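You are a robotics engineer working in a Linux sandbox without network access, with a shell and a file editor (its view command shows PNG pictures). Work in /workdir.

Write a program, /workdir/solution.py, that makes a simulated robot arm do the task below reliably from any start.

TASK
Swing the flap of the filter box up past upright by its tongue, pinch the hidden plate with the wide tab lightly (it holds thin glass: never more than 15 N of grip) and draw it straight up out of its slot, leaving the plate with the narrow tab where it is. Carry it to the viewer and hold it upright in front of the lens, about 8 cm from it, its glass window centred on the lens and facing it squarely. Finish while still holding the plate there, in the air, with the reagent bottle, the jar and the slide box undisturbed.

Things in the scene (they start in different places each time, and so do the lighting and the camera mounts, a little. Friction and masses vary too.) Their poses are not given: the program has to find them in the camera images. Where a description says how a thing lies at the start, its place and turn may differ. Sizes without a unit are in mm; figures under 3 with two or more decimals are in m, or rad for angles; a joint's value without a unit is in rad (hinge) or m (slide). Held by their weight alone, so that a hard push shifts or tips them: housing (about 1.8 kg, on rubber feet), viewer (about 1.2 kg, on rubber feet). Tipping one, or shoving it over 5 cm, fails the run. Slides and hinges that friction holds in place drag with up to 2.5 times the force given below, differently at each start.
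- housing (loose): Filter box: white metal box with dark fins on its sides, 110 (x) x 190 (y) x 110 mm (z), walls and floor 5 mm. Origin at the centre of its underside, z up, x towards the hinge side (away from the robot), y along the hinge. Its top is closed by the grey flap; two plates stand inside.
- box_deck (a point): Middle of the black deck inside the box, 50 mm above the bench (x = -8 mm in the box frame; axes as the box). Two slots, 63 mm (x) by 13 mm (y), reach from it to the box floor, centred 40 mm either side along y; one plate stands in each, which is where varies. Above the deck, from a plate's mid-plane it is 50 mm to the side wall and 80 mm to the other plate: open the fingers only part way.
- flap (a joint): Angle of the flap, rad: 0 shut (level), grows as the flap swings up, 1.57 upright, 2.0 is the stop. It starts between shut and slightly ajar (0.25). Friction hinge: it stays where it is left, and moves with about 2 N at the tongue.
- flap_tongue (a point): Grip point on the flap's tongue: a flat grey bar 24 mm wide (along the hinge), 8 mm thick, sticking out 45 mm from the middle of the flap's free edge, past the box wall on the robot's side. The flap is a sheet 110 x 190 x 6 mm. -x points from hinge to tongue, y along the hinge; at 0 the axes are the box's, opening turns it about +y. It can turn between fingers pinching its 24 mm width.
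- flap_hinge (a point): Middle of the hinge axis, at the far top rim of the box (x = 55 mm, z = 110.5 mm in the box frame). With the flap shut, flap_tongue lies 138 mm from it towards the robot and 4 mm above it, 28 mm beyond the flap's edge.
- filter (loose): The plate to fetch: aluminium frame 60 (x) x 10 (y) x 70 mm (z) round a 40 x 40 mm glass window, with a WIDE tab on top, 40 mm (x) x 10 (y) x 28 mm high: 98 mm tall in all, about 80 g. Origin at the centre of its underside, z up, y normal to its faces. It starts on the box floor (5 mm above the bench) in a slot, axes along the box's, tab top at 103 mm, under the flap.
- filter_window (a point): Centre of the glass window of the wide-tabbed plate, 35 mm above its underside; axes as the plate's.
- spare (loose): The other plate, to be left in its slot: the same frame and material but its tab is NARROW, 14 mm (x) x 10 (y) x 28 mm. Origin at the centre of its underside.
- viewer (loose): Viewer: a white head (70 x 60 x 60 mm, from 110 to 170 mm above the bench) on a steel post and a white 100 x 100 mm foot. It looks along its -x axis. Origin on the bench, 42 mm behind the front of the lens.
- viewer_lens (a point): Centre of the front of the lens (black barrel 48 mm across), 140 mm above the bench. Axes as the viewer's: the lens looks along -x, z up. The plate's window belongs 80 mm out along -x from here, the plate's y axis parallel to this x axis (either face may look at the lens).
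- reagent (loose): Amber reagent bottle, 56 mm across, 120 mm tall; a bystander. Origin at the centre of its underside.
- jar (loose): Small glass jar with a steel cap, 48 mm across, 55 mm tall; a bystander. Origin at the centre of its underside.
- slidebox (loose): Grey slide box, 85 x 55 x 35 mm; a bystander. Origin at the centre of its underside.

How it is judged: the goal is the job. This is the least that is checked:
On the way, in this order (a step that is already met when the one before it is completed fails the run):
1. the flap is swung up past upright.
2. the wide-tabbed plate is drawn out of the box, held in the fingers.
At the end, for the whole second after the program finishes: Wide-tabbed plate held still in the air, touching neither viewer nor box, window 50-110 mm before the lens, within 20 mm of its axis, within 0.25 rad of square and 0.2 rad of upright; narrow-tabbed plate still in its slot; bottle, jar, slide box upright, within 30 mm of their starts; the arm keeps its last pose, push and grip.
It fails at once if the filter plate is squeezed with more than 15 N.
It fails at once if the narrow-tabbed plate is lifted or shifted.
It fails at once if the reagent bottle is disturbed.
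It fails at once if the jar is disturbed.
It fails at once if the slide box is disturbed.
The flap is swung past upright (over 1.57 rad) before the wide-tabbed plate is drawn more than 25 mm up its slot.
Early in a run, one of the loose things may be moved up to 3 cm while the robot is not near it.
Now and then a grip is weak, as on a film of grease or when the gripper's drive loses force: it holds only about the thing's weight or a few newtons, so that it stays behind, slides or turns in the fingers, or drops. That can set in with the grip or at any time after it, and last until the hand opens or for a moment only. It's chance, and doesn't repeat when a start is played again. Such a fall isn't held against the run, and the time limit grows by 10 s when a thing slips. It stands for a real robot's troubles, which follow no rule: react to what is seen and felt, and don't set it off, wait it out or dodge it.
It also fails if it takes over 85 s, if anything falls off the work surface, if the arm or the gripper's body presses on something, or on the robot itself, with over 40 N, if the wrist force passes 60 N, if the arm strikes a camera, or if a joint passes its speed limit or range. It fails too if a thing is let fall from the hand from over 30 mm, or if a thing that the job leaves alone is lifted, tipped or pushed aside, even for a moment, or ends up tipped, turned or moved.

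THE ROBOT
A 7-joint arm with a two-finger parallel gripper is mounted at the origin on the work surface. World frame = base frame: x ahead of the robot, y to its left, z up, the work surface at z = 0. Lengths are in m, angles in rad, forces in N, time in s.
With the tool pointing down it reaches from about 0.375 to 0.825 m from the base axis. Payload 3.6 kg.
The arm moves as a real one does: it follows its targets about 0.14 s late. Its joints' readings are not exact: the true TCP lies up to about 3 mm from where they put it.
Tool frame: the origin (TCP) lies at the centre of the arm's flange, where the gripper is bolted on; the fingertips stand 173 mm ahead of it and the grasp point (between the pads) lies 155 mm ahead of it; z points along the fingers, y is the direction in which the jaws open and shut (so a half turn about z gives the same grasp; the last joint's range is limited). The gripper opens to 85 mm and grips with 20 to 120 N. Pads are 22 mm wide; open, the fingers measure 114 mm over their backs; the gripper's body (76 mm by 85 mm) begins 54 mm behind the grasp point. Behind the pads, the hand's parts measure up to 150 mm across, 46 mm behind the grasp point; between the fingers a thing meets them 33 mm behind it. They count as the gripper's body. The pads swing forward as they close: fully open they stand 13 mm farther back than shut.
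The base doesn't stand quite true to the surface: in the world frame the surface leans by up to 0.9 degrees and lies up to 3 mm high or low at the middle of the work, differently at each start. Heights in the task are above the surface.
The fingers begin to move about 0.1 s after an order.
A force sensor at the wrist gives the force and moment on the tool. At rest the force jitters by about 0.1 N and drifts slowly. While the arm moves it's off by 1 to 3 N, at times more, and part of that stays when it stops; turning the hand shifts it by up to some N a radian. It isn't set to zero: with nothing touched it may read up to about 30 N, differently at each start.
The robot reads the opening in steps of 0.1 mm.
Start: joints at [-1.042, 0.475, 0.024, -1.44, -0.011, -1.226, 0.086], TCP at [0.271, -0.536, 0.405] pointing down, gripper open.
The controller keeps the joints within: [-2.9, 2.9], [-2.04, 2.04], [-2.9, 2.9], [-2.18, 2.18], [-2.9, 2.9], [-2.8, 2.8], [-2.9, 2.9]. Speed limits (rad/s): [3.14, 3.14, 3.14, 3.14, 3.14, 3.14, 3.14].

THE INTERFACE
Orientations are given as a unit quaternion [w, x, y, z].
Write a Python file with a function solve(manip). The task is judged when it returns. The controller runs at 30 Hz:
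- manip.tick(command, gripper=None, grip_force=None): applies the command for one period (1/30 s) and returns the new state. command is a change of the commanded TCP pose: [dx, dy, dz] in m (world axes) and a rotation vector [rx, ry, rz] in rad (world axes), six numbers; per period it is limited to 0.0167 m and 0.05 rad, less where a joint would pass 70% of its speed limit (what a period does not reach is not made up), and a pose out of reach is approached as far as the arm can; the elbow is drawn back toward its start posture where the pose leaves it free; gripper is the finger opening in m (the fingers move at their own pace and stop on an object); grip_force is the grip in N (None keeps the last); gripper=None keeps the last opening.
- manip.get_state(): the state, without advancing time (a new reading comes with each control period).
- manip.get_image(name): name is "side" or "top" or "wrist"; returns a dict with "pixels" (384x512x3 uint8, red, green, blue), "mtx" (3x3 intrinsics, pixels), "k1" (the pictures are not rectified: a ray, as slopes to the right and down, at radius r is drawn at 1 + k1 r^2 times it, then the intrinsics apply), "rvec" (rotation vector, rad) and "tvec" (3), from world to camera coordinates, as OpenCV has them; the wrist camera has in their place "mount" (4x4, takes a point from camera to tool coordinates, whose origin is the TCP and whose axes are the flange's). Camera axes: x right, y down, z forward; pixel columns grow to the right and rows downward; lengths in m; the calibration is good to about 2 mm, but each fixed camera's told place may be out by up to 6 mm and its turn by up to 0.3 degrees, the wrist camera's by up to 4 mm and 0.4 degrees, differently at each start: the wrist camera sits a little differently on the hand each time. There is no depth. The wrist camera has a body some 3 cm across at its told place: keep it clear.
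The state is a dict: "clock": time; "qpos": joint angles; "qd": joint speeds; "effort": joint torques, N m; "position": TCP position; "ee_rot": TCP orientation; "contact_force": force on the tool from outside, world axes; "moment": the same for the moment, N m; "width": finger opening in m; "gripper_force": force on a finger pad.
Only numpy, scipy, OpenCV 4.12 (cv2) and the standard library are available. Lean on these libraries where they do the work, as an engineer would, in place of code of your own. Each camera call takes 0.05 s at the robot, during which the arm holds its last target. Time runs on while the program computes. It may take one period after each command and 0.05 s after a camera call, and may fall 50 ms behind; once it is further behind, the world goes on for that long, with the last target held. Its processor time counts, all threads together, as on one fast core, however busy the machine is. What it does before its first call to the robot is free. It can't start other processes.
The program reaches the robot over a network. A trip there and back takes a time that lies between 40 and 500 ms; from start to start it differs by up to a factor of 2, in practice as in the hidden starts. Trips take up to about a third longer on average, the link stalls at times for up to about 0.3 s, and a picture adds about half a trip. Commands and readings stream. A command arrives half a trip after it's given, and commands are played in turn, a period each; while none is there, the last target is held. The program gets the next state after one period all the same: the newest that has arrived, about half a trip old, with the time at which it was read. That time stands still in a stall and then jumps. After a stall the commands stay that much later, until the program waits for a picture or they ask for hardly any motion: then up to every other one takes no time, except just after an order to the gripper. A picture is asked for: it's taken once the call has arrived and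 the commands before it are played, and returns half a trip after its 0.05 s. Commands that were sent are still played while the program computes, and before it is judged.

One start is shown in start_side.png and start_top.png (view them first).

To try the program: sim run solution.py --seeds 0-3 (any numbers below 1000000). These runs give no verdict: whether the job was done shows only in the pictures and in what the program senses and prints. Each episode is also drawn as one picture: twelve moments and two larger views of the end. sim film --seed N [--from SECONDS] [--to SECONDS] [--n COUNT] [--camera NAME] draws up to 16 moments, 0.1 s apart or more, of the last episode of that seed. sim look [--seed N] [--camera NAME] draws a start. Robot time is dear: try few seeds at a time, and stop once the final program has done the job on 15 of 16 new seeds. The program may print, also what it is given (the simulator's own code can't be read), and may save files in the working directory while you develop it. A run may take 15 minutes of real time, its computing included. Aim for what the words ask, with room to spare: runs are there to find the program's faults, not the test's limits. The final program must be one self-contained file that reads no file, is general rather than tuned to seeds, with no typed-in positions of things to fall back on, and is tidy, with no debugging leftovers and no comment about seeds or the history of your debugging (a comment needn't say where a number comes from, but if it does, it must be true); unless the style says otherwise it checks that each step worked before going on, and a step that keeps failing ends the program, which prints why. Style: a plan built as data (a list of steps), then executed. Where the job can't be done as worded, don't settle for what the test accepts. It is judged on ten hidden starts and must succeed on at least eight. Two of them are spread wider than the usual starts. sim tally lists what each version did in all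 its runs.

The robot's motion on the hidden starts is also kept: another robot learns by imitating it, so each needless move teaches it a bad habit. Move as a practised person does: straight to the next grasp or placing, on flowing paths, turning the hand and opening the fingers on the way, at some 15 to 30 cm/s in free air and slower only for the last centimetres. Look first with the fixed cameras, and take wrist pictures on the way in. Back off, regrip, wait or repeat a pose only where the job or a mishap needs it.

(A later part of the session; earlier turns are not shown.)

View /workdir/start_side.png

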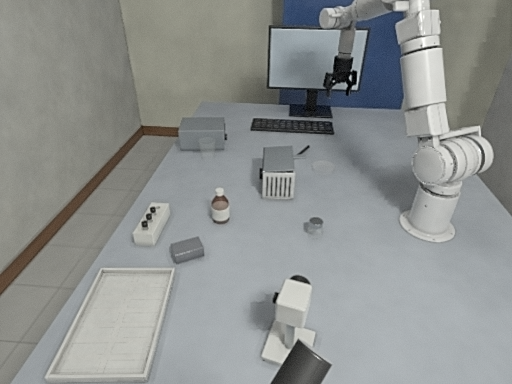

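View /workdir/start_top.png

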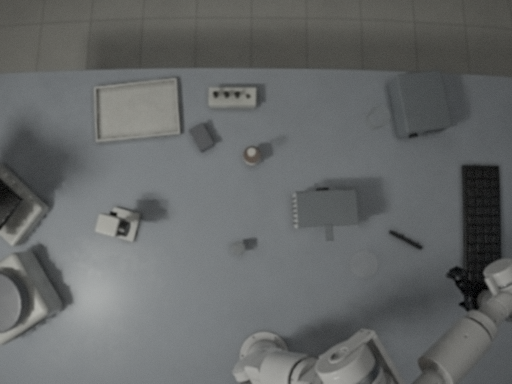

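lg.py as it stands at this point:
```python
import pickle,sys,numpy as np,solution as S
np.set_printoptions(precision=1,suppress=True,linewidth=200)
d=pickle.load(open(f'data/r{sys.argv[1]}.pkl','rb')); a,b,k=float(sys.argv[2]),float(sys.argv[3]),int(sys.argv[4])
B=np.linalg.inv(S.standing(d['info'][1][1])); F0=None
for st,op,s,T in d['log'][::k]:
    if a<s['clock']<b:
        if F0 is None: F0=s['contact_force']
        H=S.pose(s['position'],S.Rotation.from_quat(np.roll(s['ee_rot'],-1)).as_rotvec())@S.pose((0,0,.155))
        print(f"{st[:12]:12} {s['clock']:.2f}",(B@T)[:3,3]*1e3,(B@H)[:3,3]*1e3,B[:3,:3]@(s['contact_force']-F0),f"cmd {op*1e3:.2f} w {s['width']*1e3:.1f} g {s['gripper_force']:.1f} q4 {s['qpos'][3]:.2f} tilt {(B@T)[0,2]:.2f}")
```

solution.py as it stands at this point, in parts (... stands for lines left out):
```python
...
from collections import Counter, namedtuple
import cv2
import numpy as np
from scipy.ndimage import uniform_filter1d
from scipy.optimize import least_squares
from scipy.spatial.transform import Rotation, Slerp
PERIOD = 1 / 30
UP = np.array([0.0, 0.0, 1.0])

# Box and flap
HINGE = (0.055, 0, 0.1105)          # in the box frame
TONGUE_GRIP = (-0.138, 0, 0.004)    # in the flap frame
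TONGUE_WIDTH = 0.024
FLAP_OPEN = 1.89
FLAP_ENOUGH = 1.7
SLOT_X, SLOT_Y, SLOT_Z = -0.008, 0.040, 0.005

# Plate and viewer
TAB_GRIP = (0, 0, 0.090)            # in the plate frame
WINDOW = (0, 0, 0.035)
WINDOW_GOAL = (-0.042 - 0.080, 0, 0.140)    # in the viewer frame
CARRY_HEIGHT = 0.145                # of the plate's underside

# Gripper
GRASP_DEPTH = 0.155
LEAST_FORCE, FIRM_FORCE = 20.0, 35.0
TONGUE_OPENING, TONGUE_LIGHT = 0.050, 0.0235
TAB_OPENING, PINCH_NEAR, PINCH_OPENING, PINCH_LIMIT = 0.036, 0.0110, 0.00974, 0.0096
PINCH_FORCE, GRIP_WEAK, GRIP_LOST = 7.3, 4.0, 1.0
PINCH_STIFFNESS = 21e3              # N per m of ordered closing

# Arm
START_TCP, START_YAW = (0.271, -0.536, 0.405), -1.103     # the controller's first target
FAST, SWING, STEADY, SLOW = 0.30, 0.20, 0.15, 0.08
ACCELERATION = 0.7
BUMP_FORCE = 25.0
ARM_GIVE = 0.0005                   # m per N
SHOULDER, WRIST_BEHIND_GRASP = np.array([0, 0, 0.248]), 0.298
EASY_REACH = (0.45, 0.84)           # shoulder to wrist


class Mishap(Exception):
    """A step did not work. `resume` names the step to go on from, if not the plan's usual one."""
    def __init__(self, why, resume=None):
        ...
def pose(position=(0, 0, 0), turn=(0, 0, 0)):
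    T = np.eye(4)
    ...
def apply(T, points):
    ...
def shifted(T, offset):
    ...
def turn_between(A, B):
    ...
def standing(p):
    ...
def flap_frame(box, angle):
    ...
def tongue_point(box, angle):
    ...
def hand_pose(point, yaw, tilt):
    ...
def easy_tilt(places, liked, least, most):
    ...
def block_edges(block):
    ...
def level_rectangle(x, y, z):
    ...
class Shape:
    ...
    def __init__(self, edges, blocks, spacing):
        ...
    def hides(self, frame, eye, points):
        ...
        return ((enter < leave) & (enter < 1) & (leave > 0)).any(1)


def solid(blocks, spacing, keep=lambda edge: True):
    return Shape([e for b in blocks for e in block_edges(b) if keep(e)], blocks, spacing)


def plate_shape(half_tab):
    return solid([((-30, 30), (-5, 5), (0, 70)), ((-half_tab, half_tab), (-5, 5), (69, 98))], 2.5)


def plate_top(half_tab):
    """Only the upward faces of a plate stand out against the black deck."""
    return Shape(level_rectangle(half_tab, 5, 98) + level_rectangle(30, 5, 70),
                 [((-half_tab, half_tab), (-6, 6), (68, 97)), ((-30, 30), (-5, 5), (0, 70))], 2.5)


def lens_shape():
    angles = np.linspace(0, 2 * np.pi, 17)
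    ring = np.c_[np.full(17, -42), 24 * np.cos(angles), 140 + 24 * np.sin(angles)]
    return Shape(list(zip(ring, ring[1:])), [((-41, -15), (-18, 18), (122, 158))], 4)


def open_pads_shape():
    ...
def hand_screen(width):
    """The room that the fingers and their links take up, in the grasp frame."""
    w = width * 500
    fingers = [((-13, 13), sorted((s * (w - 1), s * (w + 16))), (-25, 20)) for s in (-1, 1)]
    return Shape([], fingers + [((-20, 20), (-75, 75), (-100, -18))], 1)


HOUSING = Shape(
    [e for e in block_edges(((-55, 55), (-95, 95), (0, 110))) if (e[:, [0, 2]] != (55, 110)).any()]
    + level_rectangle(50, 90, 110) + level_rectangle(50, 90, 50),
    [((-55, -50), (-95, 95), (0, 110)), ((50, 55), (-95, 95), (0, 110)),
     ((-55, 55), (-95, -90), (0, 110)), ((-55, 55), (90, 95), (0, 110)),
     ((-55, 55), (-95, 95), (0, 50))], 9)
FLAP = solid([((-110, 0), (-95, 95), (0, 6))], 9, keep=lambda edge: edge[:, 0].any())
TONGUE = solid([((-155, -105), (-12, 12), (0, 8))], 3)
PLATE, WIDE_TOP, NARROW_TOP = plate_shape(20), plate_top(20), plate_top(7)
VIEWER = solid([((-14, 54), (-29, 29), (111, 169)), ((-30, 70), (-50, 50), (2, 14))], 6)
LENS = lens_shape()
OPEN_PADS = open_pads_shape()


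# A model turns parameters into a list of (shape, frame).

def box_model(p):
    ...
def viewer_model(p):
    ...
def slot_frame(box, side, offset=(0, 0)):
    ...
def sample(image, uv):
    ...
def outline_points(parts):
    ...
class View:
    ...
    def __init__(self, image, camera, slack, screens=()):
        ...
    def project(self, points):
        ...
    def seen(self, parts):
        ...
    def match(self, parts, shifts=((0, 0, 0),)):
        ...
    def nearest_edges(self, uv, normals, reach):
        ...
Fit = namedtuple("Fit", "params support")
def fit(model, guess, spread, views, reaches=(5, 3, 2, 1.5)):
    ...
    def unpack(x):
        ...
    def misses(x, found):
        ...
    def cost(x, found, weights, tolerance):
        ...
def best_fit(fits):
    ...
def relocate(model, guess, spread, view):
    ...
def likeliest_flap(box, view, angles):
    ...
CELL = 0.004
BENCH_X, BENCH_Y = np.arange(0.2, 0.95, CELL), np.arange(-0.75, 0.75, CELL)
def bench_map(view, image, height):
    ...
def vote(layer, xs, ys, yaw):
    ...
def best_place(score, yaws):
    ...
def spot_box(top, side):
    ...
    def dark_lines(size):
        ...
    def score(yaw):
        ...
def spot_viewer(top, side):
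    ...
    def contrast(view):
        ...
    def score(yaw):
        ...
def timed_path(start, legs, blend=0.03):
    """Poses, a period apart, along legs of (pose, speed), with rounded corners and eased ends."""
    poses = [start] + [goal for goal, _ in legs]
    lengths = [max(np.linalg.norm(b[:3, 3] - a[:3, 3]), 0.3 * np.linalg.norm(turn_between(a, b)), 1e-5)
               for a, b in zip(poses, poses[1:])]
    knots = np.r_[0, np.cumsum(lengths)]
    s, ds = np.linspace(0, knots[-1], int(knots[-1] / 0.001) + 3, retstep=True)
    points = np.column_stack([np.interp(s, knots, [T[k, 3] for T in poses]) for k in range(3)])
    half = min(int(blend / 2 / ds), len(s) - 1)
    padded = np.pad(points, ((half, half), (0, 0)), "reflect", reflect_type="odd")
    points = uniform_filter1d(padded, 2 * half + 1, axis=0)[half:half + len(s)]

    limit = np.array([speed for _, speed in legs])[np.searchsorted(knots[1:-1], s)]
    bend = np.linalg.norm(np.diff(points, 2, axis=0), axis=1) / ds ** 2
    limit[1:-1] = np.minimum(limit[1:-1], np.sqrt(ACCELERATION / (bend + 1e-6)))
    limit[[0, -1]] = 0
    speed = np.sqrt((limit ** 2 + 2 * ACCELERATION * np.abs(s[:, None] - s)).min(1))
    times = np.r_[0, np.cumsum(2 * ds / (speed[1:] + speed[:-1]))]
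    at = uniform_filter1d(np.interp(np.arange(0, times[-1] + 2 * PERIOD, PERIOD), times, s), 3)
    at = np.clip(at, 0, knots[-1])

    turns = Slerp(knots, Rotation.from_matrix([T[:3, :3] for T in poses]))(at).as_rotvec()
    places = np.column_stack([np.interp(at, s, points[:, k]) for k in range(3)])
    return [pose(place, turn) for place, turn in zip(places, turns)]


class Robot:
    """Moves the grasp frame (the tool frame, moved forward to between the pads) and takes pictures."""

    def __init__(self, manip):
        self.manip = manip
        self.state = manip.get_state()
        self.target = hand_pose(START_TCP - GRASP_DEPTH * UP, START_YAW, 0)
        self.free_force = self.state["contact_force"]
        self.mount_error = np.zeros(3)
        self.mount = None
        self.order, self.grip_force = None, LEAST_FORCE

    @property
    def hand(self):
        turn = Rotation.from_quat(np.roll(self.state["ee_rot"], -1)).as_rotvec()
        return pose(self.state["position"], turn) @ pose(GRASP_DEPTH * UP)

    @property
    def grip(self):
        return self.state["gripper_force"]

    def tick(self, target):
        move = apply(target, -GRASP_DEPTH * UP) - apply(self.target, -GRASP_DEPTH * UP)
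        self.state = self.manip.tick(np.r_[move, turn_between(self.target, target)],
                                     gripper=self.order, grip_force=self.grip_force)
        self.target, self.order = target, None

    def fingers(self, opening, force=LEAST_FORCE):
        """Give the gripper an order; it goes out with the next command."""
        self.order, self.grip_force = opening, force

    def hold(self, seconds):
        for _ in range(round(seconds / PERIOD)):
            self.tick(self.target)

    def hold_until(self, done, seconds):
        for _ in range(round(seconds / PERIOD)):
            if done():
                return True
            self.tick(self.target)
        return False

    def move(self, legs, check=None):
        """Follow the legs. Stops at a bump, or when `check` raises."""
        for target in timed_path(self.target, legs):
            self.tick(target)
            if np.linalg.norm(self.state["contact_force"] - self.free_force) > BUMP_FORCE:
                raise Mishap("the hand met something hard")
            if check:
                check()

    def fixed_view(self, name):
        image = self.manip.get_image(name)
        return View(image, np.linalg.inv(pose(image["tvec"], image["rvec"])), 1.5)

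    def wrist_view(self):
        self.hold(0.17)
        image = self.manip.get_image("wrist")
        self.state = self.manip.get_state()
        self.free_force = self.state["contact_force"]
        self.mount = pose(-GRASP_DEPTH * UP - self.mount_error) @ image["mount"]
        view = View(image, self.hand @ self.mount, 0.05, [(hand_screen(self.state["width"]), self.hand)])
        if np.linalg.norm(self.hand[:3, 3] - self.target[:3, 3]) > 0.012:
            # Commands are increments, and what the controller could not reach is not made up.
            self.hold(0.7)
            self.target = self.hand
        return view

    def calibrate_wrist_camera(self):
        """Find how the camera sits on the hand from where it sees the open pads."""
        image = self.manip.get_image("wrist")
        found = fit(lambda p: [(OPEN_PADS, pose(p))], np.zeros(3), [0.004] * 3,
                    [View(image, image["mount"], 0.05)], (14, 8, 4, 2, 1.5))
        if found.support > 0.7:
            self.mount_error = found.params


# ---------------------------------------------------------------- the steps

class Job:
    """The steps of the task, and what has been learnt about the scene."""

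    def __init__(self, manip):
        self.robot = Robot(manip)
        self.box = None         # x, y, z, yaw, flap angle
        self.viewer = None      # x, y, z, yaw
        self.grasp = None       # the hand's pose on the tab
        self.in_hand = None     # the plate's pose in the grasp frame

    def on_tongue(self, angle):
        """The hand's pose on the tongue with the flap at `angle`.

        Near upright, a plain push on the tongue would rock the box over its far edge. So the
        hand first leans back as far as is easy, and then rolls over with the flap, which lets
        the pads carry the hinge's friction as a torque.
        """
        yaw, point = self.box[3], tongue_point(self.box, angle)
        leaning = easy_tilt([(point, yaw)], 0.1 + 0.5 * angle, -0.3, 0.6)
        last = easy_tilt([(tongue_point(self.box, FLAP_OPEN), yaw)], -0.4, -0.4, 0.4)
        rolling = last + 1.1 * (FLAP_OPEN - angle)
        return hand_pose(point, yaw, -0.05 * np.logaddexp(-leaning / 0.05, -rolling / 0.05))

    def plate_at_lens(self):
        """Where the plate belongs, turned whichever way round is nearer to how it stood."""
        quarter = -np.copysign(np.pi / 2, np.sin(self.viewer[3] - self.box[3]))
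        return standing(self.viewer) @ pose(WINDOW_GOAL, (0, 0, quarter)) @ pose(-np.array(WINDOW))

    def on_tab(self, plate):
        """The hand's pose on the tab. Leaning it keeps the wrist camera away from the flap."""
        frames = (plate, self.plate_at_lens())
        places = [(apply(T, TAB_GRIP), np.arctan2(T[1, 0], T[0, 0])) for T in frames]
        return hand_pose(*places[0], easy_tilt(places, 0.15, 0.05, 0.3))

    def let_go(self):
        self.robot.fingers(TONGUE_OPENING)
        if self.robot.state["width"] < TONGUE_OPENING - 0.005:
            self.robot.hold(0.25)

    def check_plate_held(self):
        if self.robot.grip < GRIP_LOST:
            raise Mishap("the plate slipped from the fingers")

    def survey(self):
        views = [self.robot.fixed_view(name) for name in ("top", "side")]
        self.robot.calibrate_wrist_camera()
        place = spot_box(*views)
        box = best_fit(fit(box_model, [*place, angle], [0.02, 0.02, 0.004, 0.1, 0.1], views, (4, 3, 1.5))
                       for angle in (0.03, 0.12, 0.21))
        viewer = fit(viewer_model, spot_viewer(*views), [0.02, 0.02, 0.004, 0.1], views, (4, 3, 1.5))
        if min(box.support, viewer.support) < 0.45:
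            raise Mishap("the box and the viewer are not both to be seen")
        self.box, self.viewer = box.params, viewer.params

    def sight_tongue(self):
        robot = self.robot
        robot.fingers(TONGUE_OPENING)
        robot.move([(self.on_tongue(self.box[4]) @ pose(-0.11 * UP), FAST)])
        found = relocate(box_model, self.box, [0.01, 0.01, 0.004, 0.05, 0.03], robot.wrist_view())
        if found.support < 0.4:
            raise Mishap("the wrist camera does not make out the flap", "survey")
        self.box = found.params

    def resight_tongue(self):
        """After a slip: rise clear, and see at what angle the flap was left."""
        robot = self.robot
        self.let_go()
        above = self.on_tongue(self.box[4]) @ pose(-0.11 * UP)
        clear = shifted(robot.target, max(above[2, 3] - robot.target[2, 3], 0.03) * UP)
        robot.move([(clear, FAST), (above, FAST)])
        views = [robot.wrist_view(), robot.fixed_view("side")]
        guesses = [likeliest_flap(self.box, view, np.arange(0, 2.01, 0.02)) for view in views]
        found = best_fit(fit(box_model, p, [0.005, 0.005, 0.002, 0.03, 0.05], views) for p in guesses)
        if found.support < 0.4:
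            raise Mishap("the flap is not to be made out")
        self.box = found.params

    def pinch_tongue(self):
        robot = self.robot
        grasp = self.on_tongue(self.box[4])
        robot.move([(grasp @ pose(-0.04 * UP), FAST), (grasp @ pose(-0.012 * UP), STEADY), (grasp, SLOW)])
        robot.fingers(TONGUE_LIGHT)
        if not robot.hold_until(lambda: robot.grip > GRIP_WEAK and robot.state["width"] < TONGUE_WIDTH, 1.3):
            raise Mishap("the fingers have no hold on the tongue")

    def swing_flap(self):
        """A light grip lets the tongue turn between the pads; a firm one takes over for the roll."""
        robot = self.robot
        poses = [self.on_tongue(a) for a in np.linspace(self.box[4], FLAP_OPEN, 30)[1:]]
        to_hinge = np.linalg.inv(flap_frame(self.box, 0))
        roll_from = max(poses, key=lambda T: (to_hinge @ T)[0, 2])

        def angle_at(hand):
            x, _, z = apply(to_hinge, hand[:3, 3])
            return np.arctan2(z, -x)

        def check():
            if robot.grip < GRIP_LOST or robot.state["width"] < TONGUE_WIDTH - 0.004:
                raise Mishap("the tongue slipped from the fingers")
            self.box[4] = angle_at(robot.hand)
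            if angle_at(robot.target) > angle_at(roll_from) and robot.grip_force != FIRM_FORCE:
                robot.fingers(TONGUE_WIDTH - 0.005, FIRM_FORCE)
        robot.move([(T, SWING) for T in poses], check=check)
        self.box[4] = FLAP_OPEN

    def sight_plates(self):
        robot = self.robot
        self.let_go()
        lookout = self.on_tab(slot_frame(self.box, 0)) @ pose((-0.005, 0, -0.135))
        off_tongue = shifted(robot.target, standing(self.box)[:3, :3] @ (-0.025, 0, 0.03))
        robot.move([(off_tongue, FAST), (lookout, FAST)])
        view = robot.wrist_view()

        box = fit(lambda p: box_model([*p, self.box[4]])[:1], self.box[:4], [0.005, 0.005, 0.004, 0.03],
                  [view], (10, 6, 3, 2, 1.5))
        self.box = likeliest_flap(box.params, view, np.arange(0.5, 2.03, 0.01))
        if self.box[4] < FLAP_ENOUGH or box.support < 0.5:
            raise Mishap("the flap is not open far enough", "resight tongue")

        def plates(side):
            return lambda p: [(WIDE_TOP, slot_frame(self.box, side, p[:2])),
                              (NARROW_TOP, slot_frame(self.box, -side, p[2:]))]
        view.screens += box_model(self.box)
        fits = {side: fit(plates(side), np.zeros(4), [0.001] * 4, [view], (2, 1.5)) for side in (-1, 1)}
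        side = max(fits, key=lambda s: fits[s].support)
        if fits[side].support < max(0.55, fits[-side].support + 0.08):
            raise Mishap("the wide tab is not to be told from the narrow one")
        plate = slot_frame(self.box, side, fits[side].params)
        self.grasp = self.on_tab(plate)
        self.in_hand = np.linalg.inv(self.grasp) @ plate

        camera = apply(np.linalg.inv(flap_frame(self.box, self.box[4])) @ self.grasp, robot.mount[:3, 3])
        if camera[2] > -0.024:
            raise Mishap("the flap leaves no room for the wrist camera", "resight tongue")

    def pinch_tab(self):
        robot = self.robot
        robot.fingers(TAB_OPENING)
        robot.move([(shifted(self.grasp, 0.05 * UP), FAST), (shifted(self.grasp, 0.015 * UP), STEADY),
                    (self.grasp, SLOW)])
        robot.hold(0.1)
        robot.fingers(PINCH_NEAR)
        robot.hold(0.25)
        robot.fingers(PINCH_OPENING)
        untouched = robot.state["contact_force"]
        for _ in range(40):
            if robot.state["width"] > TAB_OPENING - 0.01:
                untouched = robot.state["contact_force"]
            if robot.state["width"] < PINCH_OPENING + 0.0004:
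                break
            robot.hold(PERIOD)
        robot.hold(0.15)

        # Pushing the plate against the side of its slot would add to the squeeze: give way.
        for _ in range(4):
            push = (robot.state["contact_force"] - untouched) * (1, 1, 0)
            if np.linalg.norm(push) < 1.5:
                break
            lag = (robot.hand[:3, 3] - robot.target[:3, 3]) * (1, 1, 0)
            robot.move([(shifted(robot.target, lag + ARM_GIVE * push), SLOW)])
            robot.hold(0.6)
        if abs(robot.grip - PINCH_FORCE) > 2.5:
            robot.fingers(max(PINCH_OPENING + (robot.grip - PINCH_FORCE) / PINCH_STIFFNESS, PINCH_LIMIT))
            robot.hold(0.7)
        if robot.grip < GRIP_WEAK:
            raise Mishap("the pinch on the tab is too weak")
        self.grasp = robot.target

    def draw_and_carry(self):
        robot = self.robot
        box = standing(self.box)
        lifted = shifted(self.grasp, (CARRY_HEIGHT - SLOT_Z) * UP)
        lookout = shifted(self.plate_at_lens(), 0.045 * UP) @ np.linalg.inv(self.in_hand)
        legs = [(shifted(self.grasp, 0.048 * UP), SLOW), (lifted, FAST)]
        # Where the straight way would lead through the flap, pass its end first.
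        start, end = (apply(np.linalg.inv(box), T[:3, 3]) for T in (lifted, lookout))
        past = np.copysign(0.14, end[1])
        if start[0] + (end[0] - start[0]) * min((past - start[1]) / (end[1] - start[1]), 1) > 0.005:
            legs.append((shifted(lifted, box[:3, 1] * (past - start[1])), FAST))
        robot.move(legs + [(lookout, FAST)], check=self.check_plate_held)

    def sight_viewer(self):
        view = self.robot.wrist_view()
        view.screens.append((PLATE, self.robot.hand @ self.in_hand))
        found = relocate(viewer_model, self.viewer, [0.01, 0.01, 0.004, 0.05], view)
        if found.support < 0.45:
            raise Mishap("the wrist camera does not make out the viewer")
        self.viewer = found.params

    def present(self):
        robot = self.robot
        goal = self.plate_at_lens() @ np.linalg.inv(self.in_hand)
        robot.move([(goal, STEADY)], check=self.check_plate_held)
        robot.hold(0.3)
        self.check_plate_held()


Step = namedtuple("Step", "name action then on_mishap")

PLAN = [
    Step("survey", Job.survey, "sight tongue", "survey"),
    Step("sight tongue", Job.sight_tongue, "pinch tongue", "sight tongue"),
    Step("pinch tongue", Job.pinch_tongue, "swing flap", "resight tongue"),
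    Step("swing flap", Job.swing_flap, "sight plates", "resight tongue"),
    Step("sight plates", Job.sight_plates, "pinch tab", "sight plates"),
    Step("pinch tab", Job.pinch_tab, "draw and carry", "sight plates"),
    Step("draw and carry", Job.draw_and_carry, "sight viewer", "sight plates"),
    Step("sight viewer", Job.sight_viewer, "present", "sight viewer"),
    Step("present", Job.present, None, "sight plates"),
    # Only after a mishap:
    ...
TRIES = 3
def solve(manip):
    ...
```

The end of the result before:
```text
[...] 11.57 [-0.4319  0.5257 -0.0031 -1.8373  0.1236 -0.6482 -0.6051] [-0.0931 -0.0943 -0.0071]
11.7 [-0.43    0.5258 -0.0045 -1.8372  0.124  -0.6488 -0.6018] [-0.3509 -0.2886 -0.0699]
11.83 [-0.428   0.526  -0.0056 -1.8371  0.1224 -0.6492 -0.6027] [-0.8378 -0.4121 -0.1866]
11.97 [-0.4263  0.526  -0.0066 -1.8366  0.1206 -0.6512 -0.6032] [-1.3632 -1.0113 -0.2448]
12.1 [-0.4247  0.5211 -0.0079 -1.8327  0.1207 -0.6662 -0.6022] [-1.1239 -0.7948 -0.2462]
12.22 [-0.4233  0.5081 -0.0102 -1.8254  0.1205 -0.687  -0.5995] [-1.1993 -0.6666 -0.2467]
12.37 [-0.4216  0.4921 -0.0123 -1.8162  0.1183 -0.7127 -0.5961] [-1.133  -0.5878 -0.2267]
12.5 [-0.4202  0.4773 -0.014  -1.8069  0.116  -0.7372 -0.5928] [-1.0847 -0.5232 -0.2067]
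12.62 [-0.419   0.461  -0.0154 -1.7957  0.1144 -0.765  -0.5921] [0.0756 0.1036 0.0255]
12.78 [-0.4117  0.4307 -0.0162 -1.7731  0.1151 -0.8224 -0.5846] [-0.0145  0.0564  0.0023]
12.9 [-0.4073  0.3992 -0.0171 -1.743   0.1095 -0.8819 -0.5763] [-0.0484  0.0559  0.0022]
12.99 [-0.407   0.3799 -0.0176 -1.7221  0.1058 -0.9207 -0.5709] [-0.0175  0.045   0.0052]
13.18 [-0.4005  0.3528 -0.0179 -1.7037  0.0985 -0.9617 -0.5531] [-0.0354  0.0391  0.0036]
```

```bash
cd /workdir; python3 - <<'E'
s=open('solution.py').read()
def rep(a,b):
    global s
    assert s.count(a)==1,a
    s=s.replace(a,b)
def between(a,b,new):
    global s
    i=s.index(a); j=s.index(b,i); s=s[:i]+new+s[j:]
between("    def move(self, legs","    def fixed_view",'''    def move(self, legs, check=None, give=None):
        """Follow the legs, shifted by the sum of what `give` returns each period.

        Stops at a bump, or when `check` raises.
        """
        offset = np.zeros(3)
        for target in timed_path(self.target, legs):
            self.tick(shifted(target, offset))
            if np.linalg.norm(self.state["contact_force"] - self.free_force) > BUMP_FORCE:
                raise Mishap("the hand met something hard")
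            if check:
                check()
            if give:
                offset = offset + give()

''')
between("        untouched = robot.state","        if abs(robot.grip - PINCH_FORCE)",'''        pushes = [0.0]
        for _ in range(40):
            if robot.state["width"] > TAB_OPENING - 0.01:
                self.free_moment = robot.state["moment"]
            elif robot.grip > 0:
                pushes.append(self.slot_push())
            if robot.state["width"] < PINCH_OPENING + 0.0004:
                break
            robot.hold(PERIOD)
        robot.hold(0.15)

        # Bearing on the side of the slot adds to the squeeze. So stay where the plate has
        # drawn the hand, and move off the side that it has touched.
        for _ in range(4):
            push = self.slot_push()
            across = ARM_GIVE * push + SLOT_PLAY * np.clip(np.mean(pushes) + push, -1, 1)
            drawn = (robot.hand[:3, 3] - robot.target[:3, 3]) * (1, 1, 0)
            self.grasp = shifted(robot.target, drawn + across * self.grasp[:3, 1])
            if abs(push) < 2:
                break
            robot.move([(self.grasp, SLOW)])
            robot.hold(0.6)
            pushes = [0.0]
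''')
rep("        self.grasp = robot.target\n","")
rep("    def check_plate_held",'''    def slot_push(self):
        """The slot's force on the plate along the jaws. The wrist's moment shows it most cleanly."""
        moment = self.robot.state["moment"] - self.free_moment
        return -(moment @ self.grasp[:3, 0]) / SLOT_LEVER

    def check_plate_held''')
rep("        self.in_hand = None     # the plate's pose in the grasp frame\n","        self.in_hand = None     # the plate's pose in the grasp frame\n        self.free_moment = None\n")
rep("SLOT_X, SLOT_Y, SLOT_Z = -0.008, 0.040, 0.005\n","SLOT_X, SLOT_Y, SLOT_Z = -0.008, 0.040, 0.005\nSLOT_DEPTH, SLOT_PLAY = 0.045, 0.0012\nSLOT_LEVER = 0.21                   # from the wrist sensor to the slot's mouth\n")
rep("ARM_GIVE = 0.0005 ","ARM_GIVE = 0.0003 ")
rep("legs = [(shifted(self.grasp, 0.048 * UP), SLOW), (lifted, FAST)]","legs = [(shifted(self.grasp, 0.003 * UP), SLOW), (shifted(self.grasp, SLOT_DEPTH * UP), SLOW), (lifted, FAST)]")
rep("        robot.move(legs + [(lookout, FAST)], check=self.check_plate_held)",'''
        def give():
            in_slot = robot.target[2, 3] - self.grasp[2, 3] < SLOT_DEPTH
            push = self.slot_push()
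            speed = np.clip(0.0015 * (push - np.clip(push, -0.7, 0.7)), -0.005, 0.005)
            return in_slot * speed * PERIOD * self.grasp[:3, 1]
        robot.move(legs + [(lookout, FAST)], self.check_plate_held, give)''')
rep("        return hand_pose(point, yaw, -0.05","        point -= 0.002 * np.clip(angle - 0.5, 0, 1) * UP     # rather lean on the box than lift it\n        return hand_pose(point, yaw, -0.05")
open('solution.py','w').write(s)
E
cat > t10.py <<'E'
import pickle,glob
from solution import *
import solution as S
np.set_printoptions(precision=1,suppress=True,linewidth=200)
def tool(s): return pose(s['position'],Rotation.from_quat(np.roll(s['ee_rot'],-1)).as_rotvec())@pose((0,0,.155))
def vw(d,k):
    st,n,im,s=d['pics'][k]; H=tool(s); return View(im,H@pose(-.155*UP-d['info'][-1][4])@im['mount'],.05,[(hand_screen(.01),H),(PLATE,H@d['info'][-1][3])])
HE=solid([((-14,54),(-29,29),(111,169))],6);FO=solid([((-30,70),(-50,50),(2,14))],6)
def sc(c,s): 
    T=np.diag([*s,1.]); T[:3,3]=np.array(c)*(1-np.array(s)); return T
R=[];I=[]
for f in sorted(glob.glob('data/r*.pkl')):
    d=pickle.load(open(f,'rb')); k=[i for i,p in enumerate(d['pics']) if p[0]=='sight viewer']
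    if not k: continue
    vs=[vw(d,k[0]),vw(d,-3)]; g=d['info'][-1][2]; z=[i for i in d['info'] if i[0]=='sight plates'][-1][1][2]
    def m(p):
        V=standing([p[0],p[1],z,p[2]]); return [(HE,V@pose((p[3],0,p[4]))@sc((.02,0,.14),(1+p[5]/.034,1+p[6]/.029,1))),(FO,V@pose((p[7],0,p[8]))),(LENS,V@pose((0,0,p[9])))]
    r=fit(m,[g[0],g[1],g[3],0,0,0,0,0,0,0],[.01,.01,.05]+[.005]*7,vs,(8,5,3,2,1.5)); print(f,r.params*1e3,round(r.support,2),z*1e3,g[2]*1e3); R.append(r.params*1e3)
    a=cv2.resize(cv2.cvtColor(vs[0].grey.astype('u1'),8)[110:330,10:310],None,fx=2,fy=2)
    for p in vs[0].seen(m(r.params))[1]: cv2.circle(a,tuple(int(x) for x in (p-(10,110))*2+.5),1,(0,0,255),-1)
    I.append(a)
print(np.mean(R,0)); cv2.imwrite('z.png',np.vstack([np.hstack(I[:3]),np.hstack(I[3:6])]))
E
python3 t10.py; sim run dev.py --seeds 3 | grep -v survey;  sim run dev.py --seeds 7-10 | grep -v survey
```

View /workdir/z.png

```text
data/r453_314.pkl [ 411.7  283.4 1727.8   -3.4    1.3   -0.7    0.2    0.9    1.2   -0.3] 0.72 -6.306324955380234 -6.792516778887057
data/r499_222.pkl [ 578.7  316.4 1696.5   -4.7    3.    -1.5    0.7    2.8    0.3    2.6] 0.71 -5.307115138674218 -4.800805537111955
data/r503_138.pkl [ 426.8  407.1 1345.6   -3.7   -0.2   -1.5   -1.3    1.1   -2.1    0.3] 0.73 0.9600626515530446 -7.674199376008783
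data/r511_118.pkl [ 472.2  211.4 1612.1   -1.1   -2.6   -1.6    0.6    3.    -0.9    0.6] 0.75 0.1527796892286193 -7.830070852621305
data/r563_38.pkl [ 440.8  436.8 1568.4   -4.     0.5   -0.5    0.2    2.2   -1.8   -0.3] 0.83 -3.2734901769896396 -9.842074296110018
data/r603_100.pkl [ 523.9  284.6 1937.6    1.3   -9.7    0.1    1.7    2.9   -7.7   -4.7] 0.65 1.8608265644059172 -10.743927764753384
data/r632_195.pkl [ 412.2  224.4 1488.3   -1.4   -2.1   -0.8   -0.7    2.5    3.2    3. ] 0.69 -2.901744148317007 -10.044908150474862
[ 466.6  309.2 1625.2   -2.4   -1.4   -0.9    0.2    2.2   -1.1    0.2]
seed 3: ran (18.72 s, 0.6 s of it while the program computed)
  peaks (forces smoothed over 0.04 s; joint_speed as a share of its limit): {'wrist_N': 10.17, 'joint_speed': 0.46}
  printed:
    [sight tongue] t=3.3 dF=[-1.9 -2.2  2.3] grip end 0.0 max 0.0 w=50.0 cmd=50.00 sup [0.82, 0.84] [ 0.5001 -0.2163 -0.0055  0.077   0.087 ] 
    [pinch tongue] t=4.9 dF=[-1.4 -2.5  1.7] grip end 12.4 max 12.4 w=23.8 cmd=23.50 sup []  
    [swing flap] t=7.3 dF=[ -7.   -3.9 -11.1] grip end 35.8 max 35.8 w=23.5 cmd=19.00 sup []  
    [sight plates] t=9.5 dF=[ 2.9  4.8 -4.5] grip end 0.0 max 36.4 w=50.0 cmd=50.00 sup [0.98, 0.96, 0.79] [ 0.5009 -0.2148 -0.0055  0.0758  1.89  ] 
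    [pinch tab] t=11.6 dF=[-1.4 -2.4 -1.2] grip end 6.8 max 6.8 w=9.9 cmd=9.74 sup []  
    [draw and carry] t=14.9 dF=[ 4.5  4.1 -2.8] grip end 6.8 max 8.8 w=9.9 cmd=9.74 sup []  
    [sight viewer] t=15.4 dF=[-0.5 -0.8  0.6] grip end 6.8 max 6.8 w=9.9 cmd=9.74 sup [0.73, 0.73]  [ 0.5795  0.3174 -0.0055  1.6943]
    [present] t=16.4 dF=[-1.5 -1.1 -0.8] grip end 6.8 max 6.8 w=9.9 cmd=9.74 sup []  
    Done: the plate is held before the lens.
    tag 499_222
seed 3 drawn, picture: /workdir/pics/film_25_3.png
1 run
seed 7: ran (18.74 s, 0.53 s of it while the program computed)
  peaks (forces smoothed over 0.04 s; joint_speed as a share of its limit): {'wrist_N': 8.2, 'joint_speed': 0.53}
  printed:
    [sight tongue] t=3.9 dF=[-2.4 -3.3 -2. ] grip end 0.0 max 0.0 w=50.0 cmd=50.00 sup [0.76, 0.77] [ 0.5719 -0.0452 -0.0037 -0.1777  0.0953] 
    [pinch tongue] t=5.5 dF=[ 1.2 -0.9  1.6] grip end 13.0 max 13.0 w=23.8 cmd=23.50 sup []  
    [swing flap] t=8.0 dF=[-8.  -3.3 -8.8] grip end 37.6 max 37.8 w=23.5 cmd=19.00 sup []  
    [sight plates] t=10.1 dF=[ 6.8  4.5 -5.8] grip end 0.0 max 37.8 w=50.0 cmd=50.00 sup [0.97, 0.99, 0.75] [ 0.5724 -0.0455 -0.0013 -0.1816  1.9   ] 
    [pinch tab] t=12.4 dF=[-1.6 -1.9  2. ] grip end 7.0 max 7.0 w=9.9 cmd=9.74 sup []  
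    [draw and carry] t=14.7 dF=[-1.7 -1.9 -4.5] grip end 6.8 max 7.2 w=9.9 cmd=9.74 sup []  
    [sight viewer] t=15.4 dF=[ 1.7  1.4 -1.2] grip end 6.8 max 6.8 w=9.9 cmd=9.74 sup [0.81, 0.81]  [ 0.4908  0.23   -0.0094  1.8121]
    [present] t=16.4 dF=[-1.1  0.7  1.7] grip end 6.8 max 6.8 w=9.9 cmd=9.74 sup []  
    Done: the plate is held before the lens.
    tag 571_47
seed 8: ran (19.63 s, 0.55 s of it while the program computed)
  peaks (forces smoothed over 0.04 s; joint_speed as a share of its limit): {'wrist_N': 18.96, 'joint_speed': 0.46}
  printed:
    [sight tongue] t=3.8 dF=[-7.1 -6.1  2.5] grip end 0.0 max 0.0 w=50.0 cmd=50.00 sup [0.9, 0.9] [ 0.5336 -0.1764 -0.0044  0.2015  0.0462] 
    [pinch tongue] t=5.4 dF=[-1.2  1.2  2.1] grip end 9.9 max 9.9 w=23.8 cmd=23.50 sup []  
    [swing flap] t=7.9 dF=[-9.1 -3.7 17.9] grip end 37.5 max 37.5 w=23.5 cmd=19.00 sup []  
    [sight plates] t=10.1 dF=[  6.4  -4.8 -21.9] grip end 0.0 max 38.0 w=50.0 cmd=50.00 sup [0.97, 0.72, 0.98] [ 0.5367 -0.1768 -0.0016  0.2051  1.84  ] 
    [pinch tab] t=12.4 dF=[-1.5  1.8  1.2] grip end 7.0 max 7.0 w=9.9 cmd=9.74 sup []  
    [draw and carry] t=15.2 dF=[ 1.6  1.9 -4.1] grip end 6.8 max 7.5 w=9.9 cmd=9.74 sup []  
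    [sight viewer] t=16.0 dF=[-0.9 -0.3 -0.5] grip end 6.8 max 6.8 w=9.9 cmd=9.74 sup [0.66, 0.71]  [ 0.5402  0.349  -0.0008  1.6731]
    [present] t=17.0 dF=[-0.9 -0.9  1. ] grip end 6.8 max 6.9 w=9.9 cmd=9.74 sup []  
    Done: the plate is held before the lens.
    tag 534_182
seed 9: ran (19.1 s, 0.54 s of it while the program computed)
  peaks (forces smoothed over 0.04 s; joint_speed as a share of its limit): {'wrist_N': 13.21, 'joint_speed': 0.44}
  printed:
    [sight tongue] t=3.6 dF=[-1.6  3.8  1.9] grip end 0.0 max 0.0 w=50.0 cmd=50.00 sup [0.85, 0.86] [ 0.6135 -0.2666 -0.0031  0.1828  0.17  ] 
    [pinch tongue] t=5.2 dF=[-3.9  2.7  3.3] grip end 13.0 max 13.0 w=23.9 cmd=23.50 sup []  
    [swing flap] t=7.4 dF=[ -4.8   6.1 -15. ] grip end 37.5 max 37.5 w=23.4 cmd=19.00 sup []  
    [sight plates] t=9.4 dF=[ 5.7 -2.2 -8.1] grip end 0.0 max 38.0 w=50.0 cmd=50.00 sup [0.95, 0.65, 0.96] [ 0.6207 -0.2713 -0.0015  0.1849  1.82  ] 
    [pinch tab] t=11.6 dF=[-1.3  3.6  1.6] grip end 7.0 max 7.0 w=9.9 cmd=9.74 sup []  
    [draw and carry] t=15.0 dF=[ 2.4  3.1 -4.3] grip end 6.8 max 7.3 w=9.9 cmd=9.74 sup []  
    [sight viewer] t=15.5 dF=[-1.4 -1.2 -1.1] grip end 6.8 max 6.8 w=9.9 cmd=9.74 sup [0.71, 0.74]  [ 0.4916  0.4252 -0.0144  1.7642]
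    [present] t=16.6 dF=[-0.6  0.9  1.1] grip end 6.8 max 6.8 w=9.9 cmd=9.74 sup []  
    Done: the plate is held before the lens.
    tag 623_256
seed 10: ran (18.42 s, 0.53 s of it while the program computed)
  peaks (forces smoothed over 0.04 s; joint_speed as a share of its limit): {'wrist_N': 6.87, 'joint_speed': 0.51}
  printed:
    [sight tongue] t=3.5 dF=[ 1.2 -1.6 -2.1] grip end 0.0 max 0.0 w=50.0 cmd=50.00 sup [0.89, 0.87] [ 0.5423 -0.1294 -0.0035 -0.2383  0.1857] 
    [pinch tongue] t=5.1 dF=[-1.4 -1.3  1.4] grip end 10.3 max 10.3 w=23.8 cmd=23.50 sup []  
    [swing flap] t=7.4 dF=[-7.8  2.6 -8.6] grip end 36.3 max 36.6 w=23.4 cmd=19.00 sup []  
    [sight plates] t=9.6 dF=[ 3.1 -2.3  4.9] grip end 0.0 max 36.8 w=50.0 cmd=50.00 sup [0.96, 0.95, 0.75] [ 0.5433 -0.1289 -0.0011 -0.2376  1.93  ] 
    [pinch tab] t=11.7 dF=[-1.2 -2.2  2.5] grip end 7.1 max 7.1 w=9.9 cmd=9.74 sup []  
    [draw and carry] t=14.7 dF=[-2.2 -2.8 -5.4] grip end 6.9 max 7.5 w=9.9 cmd=9.74 sup []  
    [sight viewer] t=15.2 dF=[-1.1 -0.5 -0.8] grip end 6.9 max 6.9 w=9.9 cmd=9.74 sup [0.7, 0.73]  [ 0.4729  0.3441 -0.0084  1.7609]
    [present] t=16.2 dF=[ 1.4 -0.9  1.8] grip end 6.9 max 6.9 w=9.9 cmd=9.74 sup []  
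    Done: the plate is held before the lens.
    tag 542_128
seed 7 drawn, picture: /workdir/pics/film_29_7.png
seed 8 drawn, picture: /workdir/pics/film_29_8.png
seed 9 drawn, picture: /workdir/pics/film_29_9.png
seed 10 drawn, picture: /workdir/pics/film_29_10.png
4 run
```

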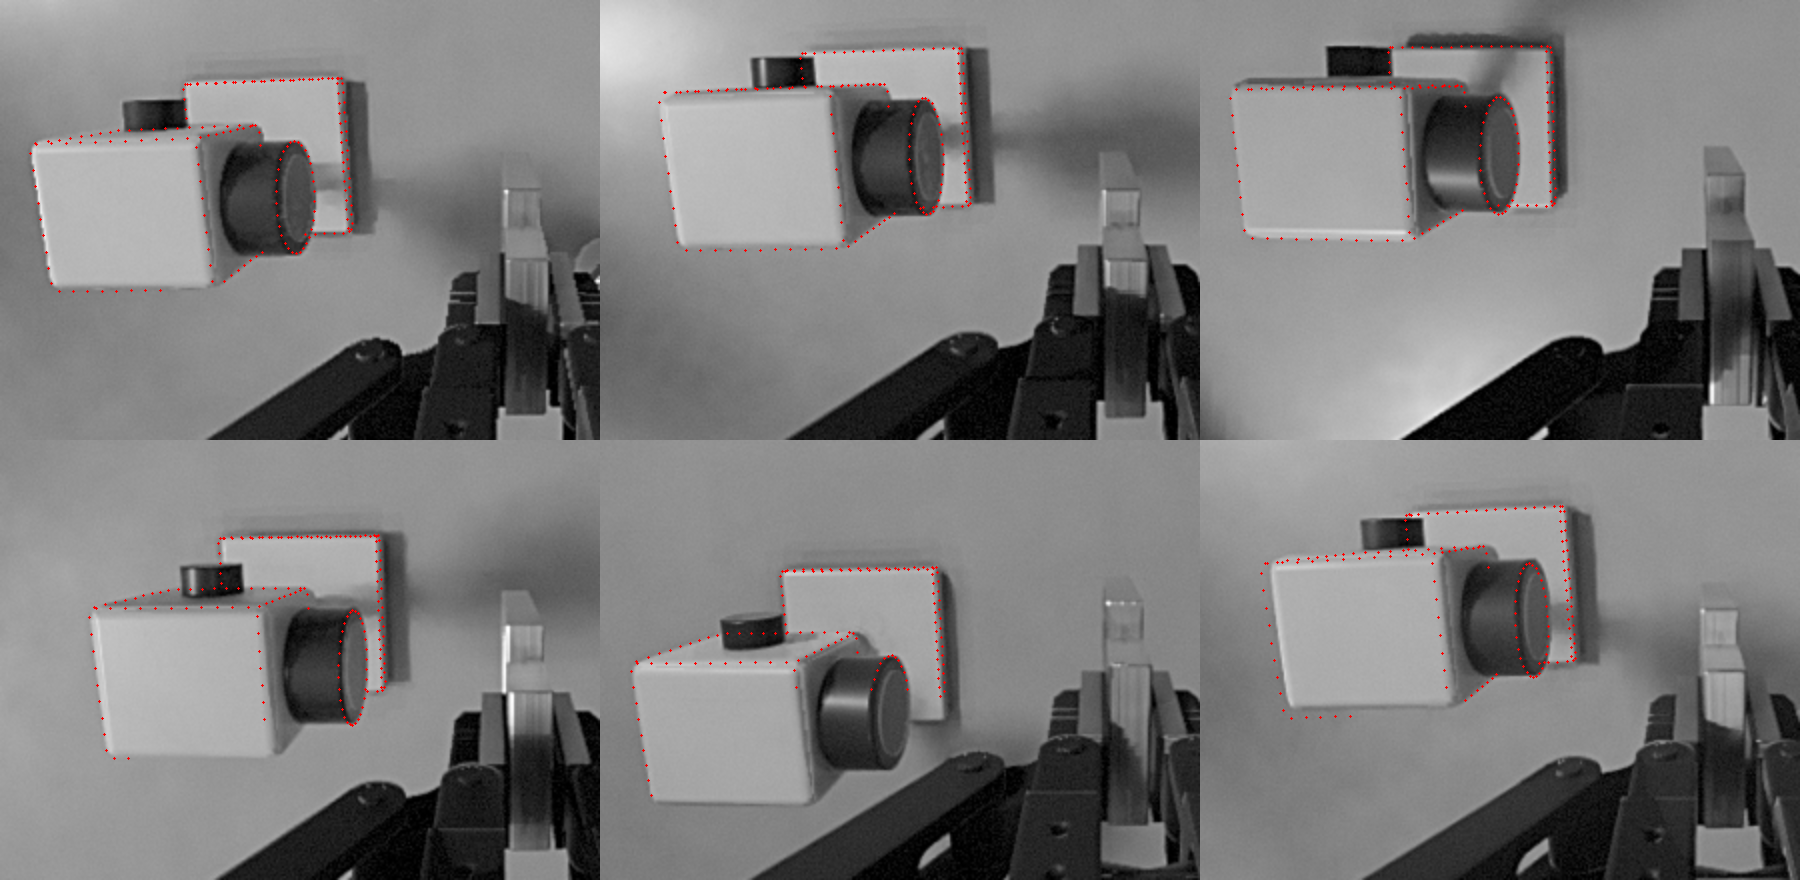

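```bash
cd /workdir; python3 - <<'E'
s=open('solution.py').read()
def rep(a,b):
    global s
    assert s.count(a)==1,a
    s=s.replace(a,b)
def between(a,b,new):
    global s
    i=s.index(a); j=s.index(b,i); s=s[:i]+new+s[j:]
rep("""    return Shape([], fingers + [((-20, 20), (-75, 75), (-100, -18))], 1)""",
"""    links = [((-20, 20), (-w - 25, w + 25), (-100, -18)), ((-15, 15), (-75, 75), (-100, -40))]
    return Shape([], fingers + links, 1)""")
rep("((-14, 54), (-29, 29), (111, 169)), ((-30, 70), (-50, 50), (2, 14))","((-15.5, 50.5), (-28.7, 28.7), (111.5, 168.5)), ((-28, 72), (-49.5, 49.5), (2, 13))")
rep("""    return Shape(list(zip(ring, ring[1:])), [((-41, -15), (-18, 18), (122, 158))], 4)""",
"""    flanks = [[(-41, y, 140), (-20, y, 140)] for y in (-24, 24)]
    return Shape(list(zip(ring, ring[1:])) + flanks, [((-41, -15), (-18, 18), (122, 158))], 3)""")
between("def plate_shape","def plate_top","")
rep("PLATE, WIDE_TOP, NARROW_TOP = plate_shape(20), plate_top(20), plate_top(7)","""PLATE_BLOCKS = [((-30, 30), (-5, 5), (0, 70)), ((-20, 20), (-5, 5), (70, 98))]
PLATE = solid(PLATE_BLOCKS, 3)
PLATE_CORNERS = solid(PLATE_BLOCKS, 1.5, keep=lambda edge: edge[0, 1] != edge[1, 1])
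WIDE_TOP, NARROW_TOP = plate_top(20), plate_top(7)""")
open('solution.py','w').write(s)
E
cat > t11.py <<'E'
exec(open('t10.py').read().split("HE=solid")[0])
import time
R=[]
for f in sorted(glob.glob('data/r*.pkl')):
    d=pickle.load(open(f,'rb')); k=[i for i,p in enumerate(d['pics']) if p[0]=='sight viewer']
    if not k: continue
    g=d['info'][0][2]; z=[i for i in d['info'] if i[0]=='sight plates'][-1][1][2]
    a=relocate(viewer_model,g,[.01,.01,.001,.05],vw(d,k[0])); b=fit(viewer_model,a.params,[.01,.01,.001,.05],[vw(d,-3)])
    v=vw(d,k[0]); H=v.screens.pop()[1]@np.linalg.inv(d['info'][-1][3]); ih=d['info'][-1][3]
    m=lambda p:[(PLATE_CORNERS,H@pose((p[0],0,p[1]),(0,p[2],0))@ih)]
    c=fit(m,[0,0,0],[.002,.002,.02],[v],(5,3,2))
    sh=np.array([(x,zz) for x in np.arange(-.012,.0121,.001) for zz in np.arange(-.004,.026,.001)]); t=time.time()
    sc=np.array([v.match(m([0,0,r]),sh@H[:3,[0,2]].T) for r in np.arange(-.5,.51,.02)]); i,j=np.unravel_index(sc.argmax(),sc.shape)
    print(f[6:-4],a.params*1e3,round(a.support,2),(b.params-a.params)*1e3,round(b.support,2),round(z*1e3,1),round(g[2]*1e3,1),'|',c.params*1e3,round(c.support,2),v.match(m(c.params)).round(2)[0],'best',sh[j]*1e3,round(-.5+.02*i,2),sc.max().round(2),round(time.time()-t,2))
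E
python3 t11.py; python3 lg.py 534_182 5.3 8.5 4
```

```text
453_314 [ 413.4  282.2   -3.3 1706.9] 0.79 [-1.7  0.3  0.  15.6] 0.83 -6.3 -2.7 | [-0.4 -1.1 13.4] 0.81 0.45 best [-6.  2.] -0.38 0.77 0.26
499_222 [ 579.6  315.8   -3.3 1683.2] 0.73 [-1.7  1.4  0.2 11. ] 0.76 -5.5 -2.7 | [ 0.4  0.1 -2.3] 0.4 0.39 best [ 1. 21.] -0.5 0.84 0.28
503_138 [ 427.2  407.4   -1.5 1345.8] 0.79 [-2.1  2.  -2.3  1.6] 0.62 1.0 -0.3 | [ 1.2  1.2 -7.9] 0.92 0.71 best [ 0. 24.] -0.34 0.88 0.27
511_118 [ 473.4  211.2   -0.8 1606.4] 0.8 [-1.3  1.4  0.3  4. ] 0.77 0.2 -0.9 | [-0.  -0.1  8.7] 0.92 0.79 best [ 4. 23.] -0.5 0.98 0.3
534_182 [ 539.7  348.9   -2.3 1650.1] 0.73 [-1.   0.8 -0.9 -1.8] 0.61 -1.6 -0.8 | [ 1.   1.1 -2.4] 0.9 0.76 best [ 5. 24.] -0.5 1.0 0.31
542_128 [ 475.2  343.3   -2.2 1780.8] 0.78 [-1.7  1.1 -0.7  2.9] 0.74 -1.1 -1.4 | [-0.6  0.9 -4.5] 0.86 0.59 best [-12.  17.] -0.38 0.82 0.31
563_38 [ 441.7  434.5   -1.1 1559.6] 0.85 [-0.7  0.5  0.5  0.4] 0.82 -3.3 -1.4 | [ 1.1 -0.1 -0.8] 0.69 0.32 best [ 9. 13.] -0.48 0.8 0.27
571_47 [ 492.4  227.6   -1.9 1807.8] 0.82 [0.7 1.  0.9 0.1] 0.83 -1.3 -2.3 | [-0.1 -0.1  8.2] 0.79 0.61 best [-7.  6.] -0.34 0.83 0.28
603_100 [ 525.8  283.7   -3.4 1924.2] 0.82 [-1.8  1.5 -1.6 11. ] 0.64 1.9 -4.2 | [ 0.1  0.5 -1.3] 0.96 0.61 best [ 4. 24.] -0.5 0.88 0.24
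623_256 [ 492.5  423.4   -7.  1733.1] 0.74 [-2.6  1.2 -1.6  5. ] 0.7 -1.5 -7.1 | [0.9 0.1 1.8] 0.8 0.46 best [-2. -2.] -0.4 0.74 0.27
632_195 [ 413.3  224.    -0.2 1500.3] 0.71 [-1.6  2.2 -2.4 12. ] 0.75 -2.9 2.2 | [  0.8  -0.3 -18.5] 1.0 0.8 best [-12.  18.] -0.34 0.93 0.25
pinch tongue 5.41 [-82.7  -0.  120.9] [-83.8   0.2 120.5] [0. 0. 0.] cmd 23.50 w 25.5 g 0.0 q4 -2.00 tilt 0.12
swing flap   5.53 [-82.6  -0.  121.5] [-83.9  -0.1 120.1] [ 0.4 -0.9  1.5] cmd 23.50 w 23.8 g 12.6 q4 -2.00 tilt 0.12
swing flap   5.67 [-81.5  -0.  129.5] [-83.8  -0.1 120. ] [ 0.5 -0.7 -0.6] cmd 23.50 w 23.8 g 12.6 q4 -2.00 tilt 0.15
swing flap   5.80 [-77.5   0.  148.2] [-83.8  -0.1 120.2] [ 0.8 -0.6 -2.6] cmd 23.50 w 23.8 g 12.5 q4 -2.00 tilt 0.22
swing flap   5.93 [-68.7   0.  171.3] [-83.5  -0.1 123. ] [ 0.6 -2.1 -4.2] cmd 23.50 w 23.8 g 12.6 q4 -2.00 tilt 0.31
swing flap   6.05 [-56.2  -0.  191.6] [-81.5  -0.1 135. ] [-2.6 -2.1 -4.5] cmd 23.50 w 23.8 g 12.7 q4 -2.00 tilt 0.39
swing flap   6.18 [-39.4  -0.  210.3] [-75.5  -0.2 155.7] [-1.5  0.5 -3.2] cmd 23.50 w 23.8 g 13.1 q4 -2.01 tilt 0.47
swing flap   6.33 [-20.9  -0.  224.6] [-64.5  -0.3 179.3] [-0.6  2.1 -3.2] cmd 19.00 w 23.8 g 13.7 q4 -2.01 tilt 0.53
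swing flap   6.46 [ -6.3  -0.  232.9] [-54.2  -0.3 195.2] [-3.7 -1.1 -3.7] cmd 19.00 w 23.8 g 13.9 q4 -2.01 tilt 0.46
swing flap   6.59 [  4.6  -0.  237.6] [-39.1  -0.5 210.6] [-6.1  1.5 -0.3] cmd 19.00 w 23.8 g 14.9 q4 -2.01 tilt 0.38
swing flap   6.72 [ 15.3  -0.  241.1] [-23.   -1.  223.4] [-3.3 -0.5 -4.9] cmd 19.00 w 23.4 g 35.1 q4 -1.97 tilt 0.30
swing flap   6.86 [ 26.1  -0.  243.7] [ -8.9  -1.  232.2] [-7.2  0.1 -1.9] cmd 19.00 w 23.4 g 35.6 q4 -1.89 tilt 0.21
swing flap   7.00 [ 37.   -0.  245.5] [  3.2  -1.  237.4] [-6.   2.4  0.7] cmd 19.00 w 23.4 g 35.8 q4 -1.81 tilt 0.13
swing flap   7.14 [ 48.1  -0.  246.3] [ 15.6  -1.  241.8] [-5.8  2.   3.9] cmd 19.00 w 23.5 g 36.1 q4 -1.72 tilt 0.04
swing flap   7.27 [ 59.3  -0.  246.4] [ 26.6  -1.  244.8] [-5.5  1.9  5.6] cmd 19.00 w 23.5 g 36.5 q4 -1.64 tilt -0.05
swing flap   7.38 [ 70.4  -0.  245.6] [ 36.9  -1.  247. ] [-5.7  2.9  8.8] cmd 19.00 w 23.5 g 36.8 q4 -1.56 tilt -0.14
swing flap   7.53 [ 81.4  -0.  243.9] [ 50.1  -0.9 248.8] [-4.7  2.6 14.9] cmd 19.00 w 23.5 g 37.2 q4 -1.44 tilt -0.23
swing flap   7.67 [ 92.1  -0.  241.4] [ 62.1  -0.8 249.4] [-4.9  3.4 16.7] cmd 19.00 w 23.5 g 37.5 q4 -1.34 tilt -0.31
swing flap   7.80 [ 99.5  -0.  239.1] [ 72.3  -0.7 248.8] [-3.9  3.2 18.6] cmd 19.00 w 23.5 g 37.5 q4 -1.23 tilt -0.37
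swing flap   7.93 [102.   -0.  238.3] [ 83.6  -0.6 247.1] [-2.4  1.2 17.2] cmd 19.00 w 23.5 g 37.5 q4 -1.12 tilt -0.39
sight plates 8.07 [102.1  -0.  238.3] [ 94.1  -0.4 244.6] [ 0.7  0.2 17.5] cmd 50.00 w 23.5 g 37.8 q4 -1.01 tilt -0.39
sight plates 8.20 [102.1  -0.  238.3] [ 99.1  -0.3 243.1] [ 1.8 -2.1 17.9] cmd 50.00 w 23.5 g 38.0 q4 -0.96 tilt -0.39
sight plates 8.33 [100.9   0.  239.7] [101.9   0.8 239.6] [-0.3 -3.6 -0.3] cmd 50.00 w 30.5 g 0.0 q4 -0.94 tilt -0.39
sight plates 8.46 [ 93.    0.  249.2] [101.9   1.1 238.2] [ 0.8  0.3 -0.9] cmd 50.00 w 48.9 g 0.0 q4 -0.94 tilt -0.39
```

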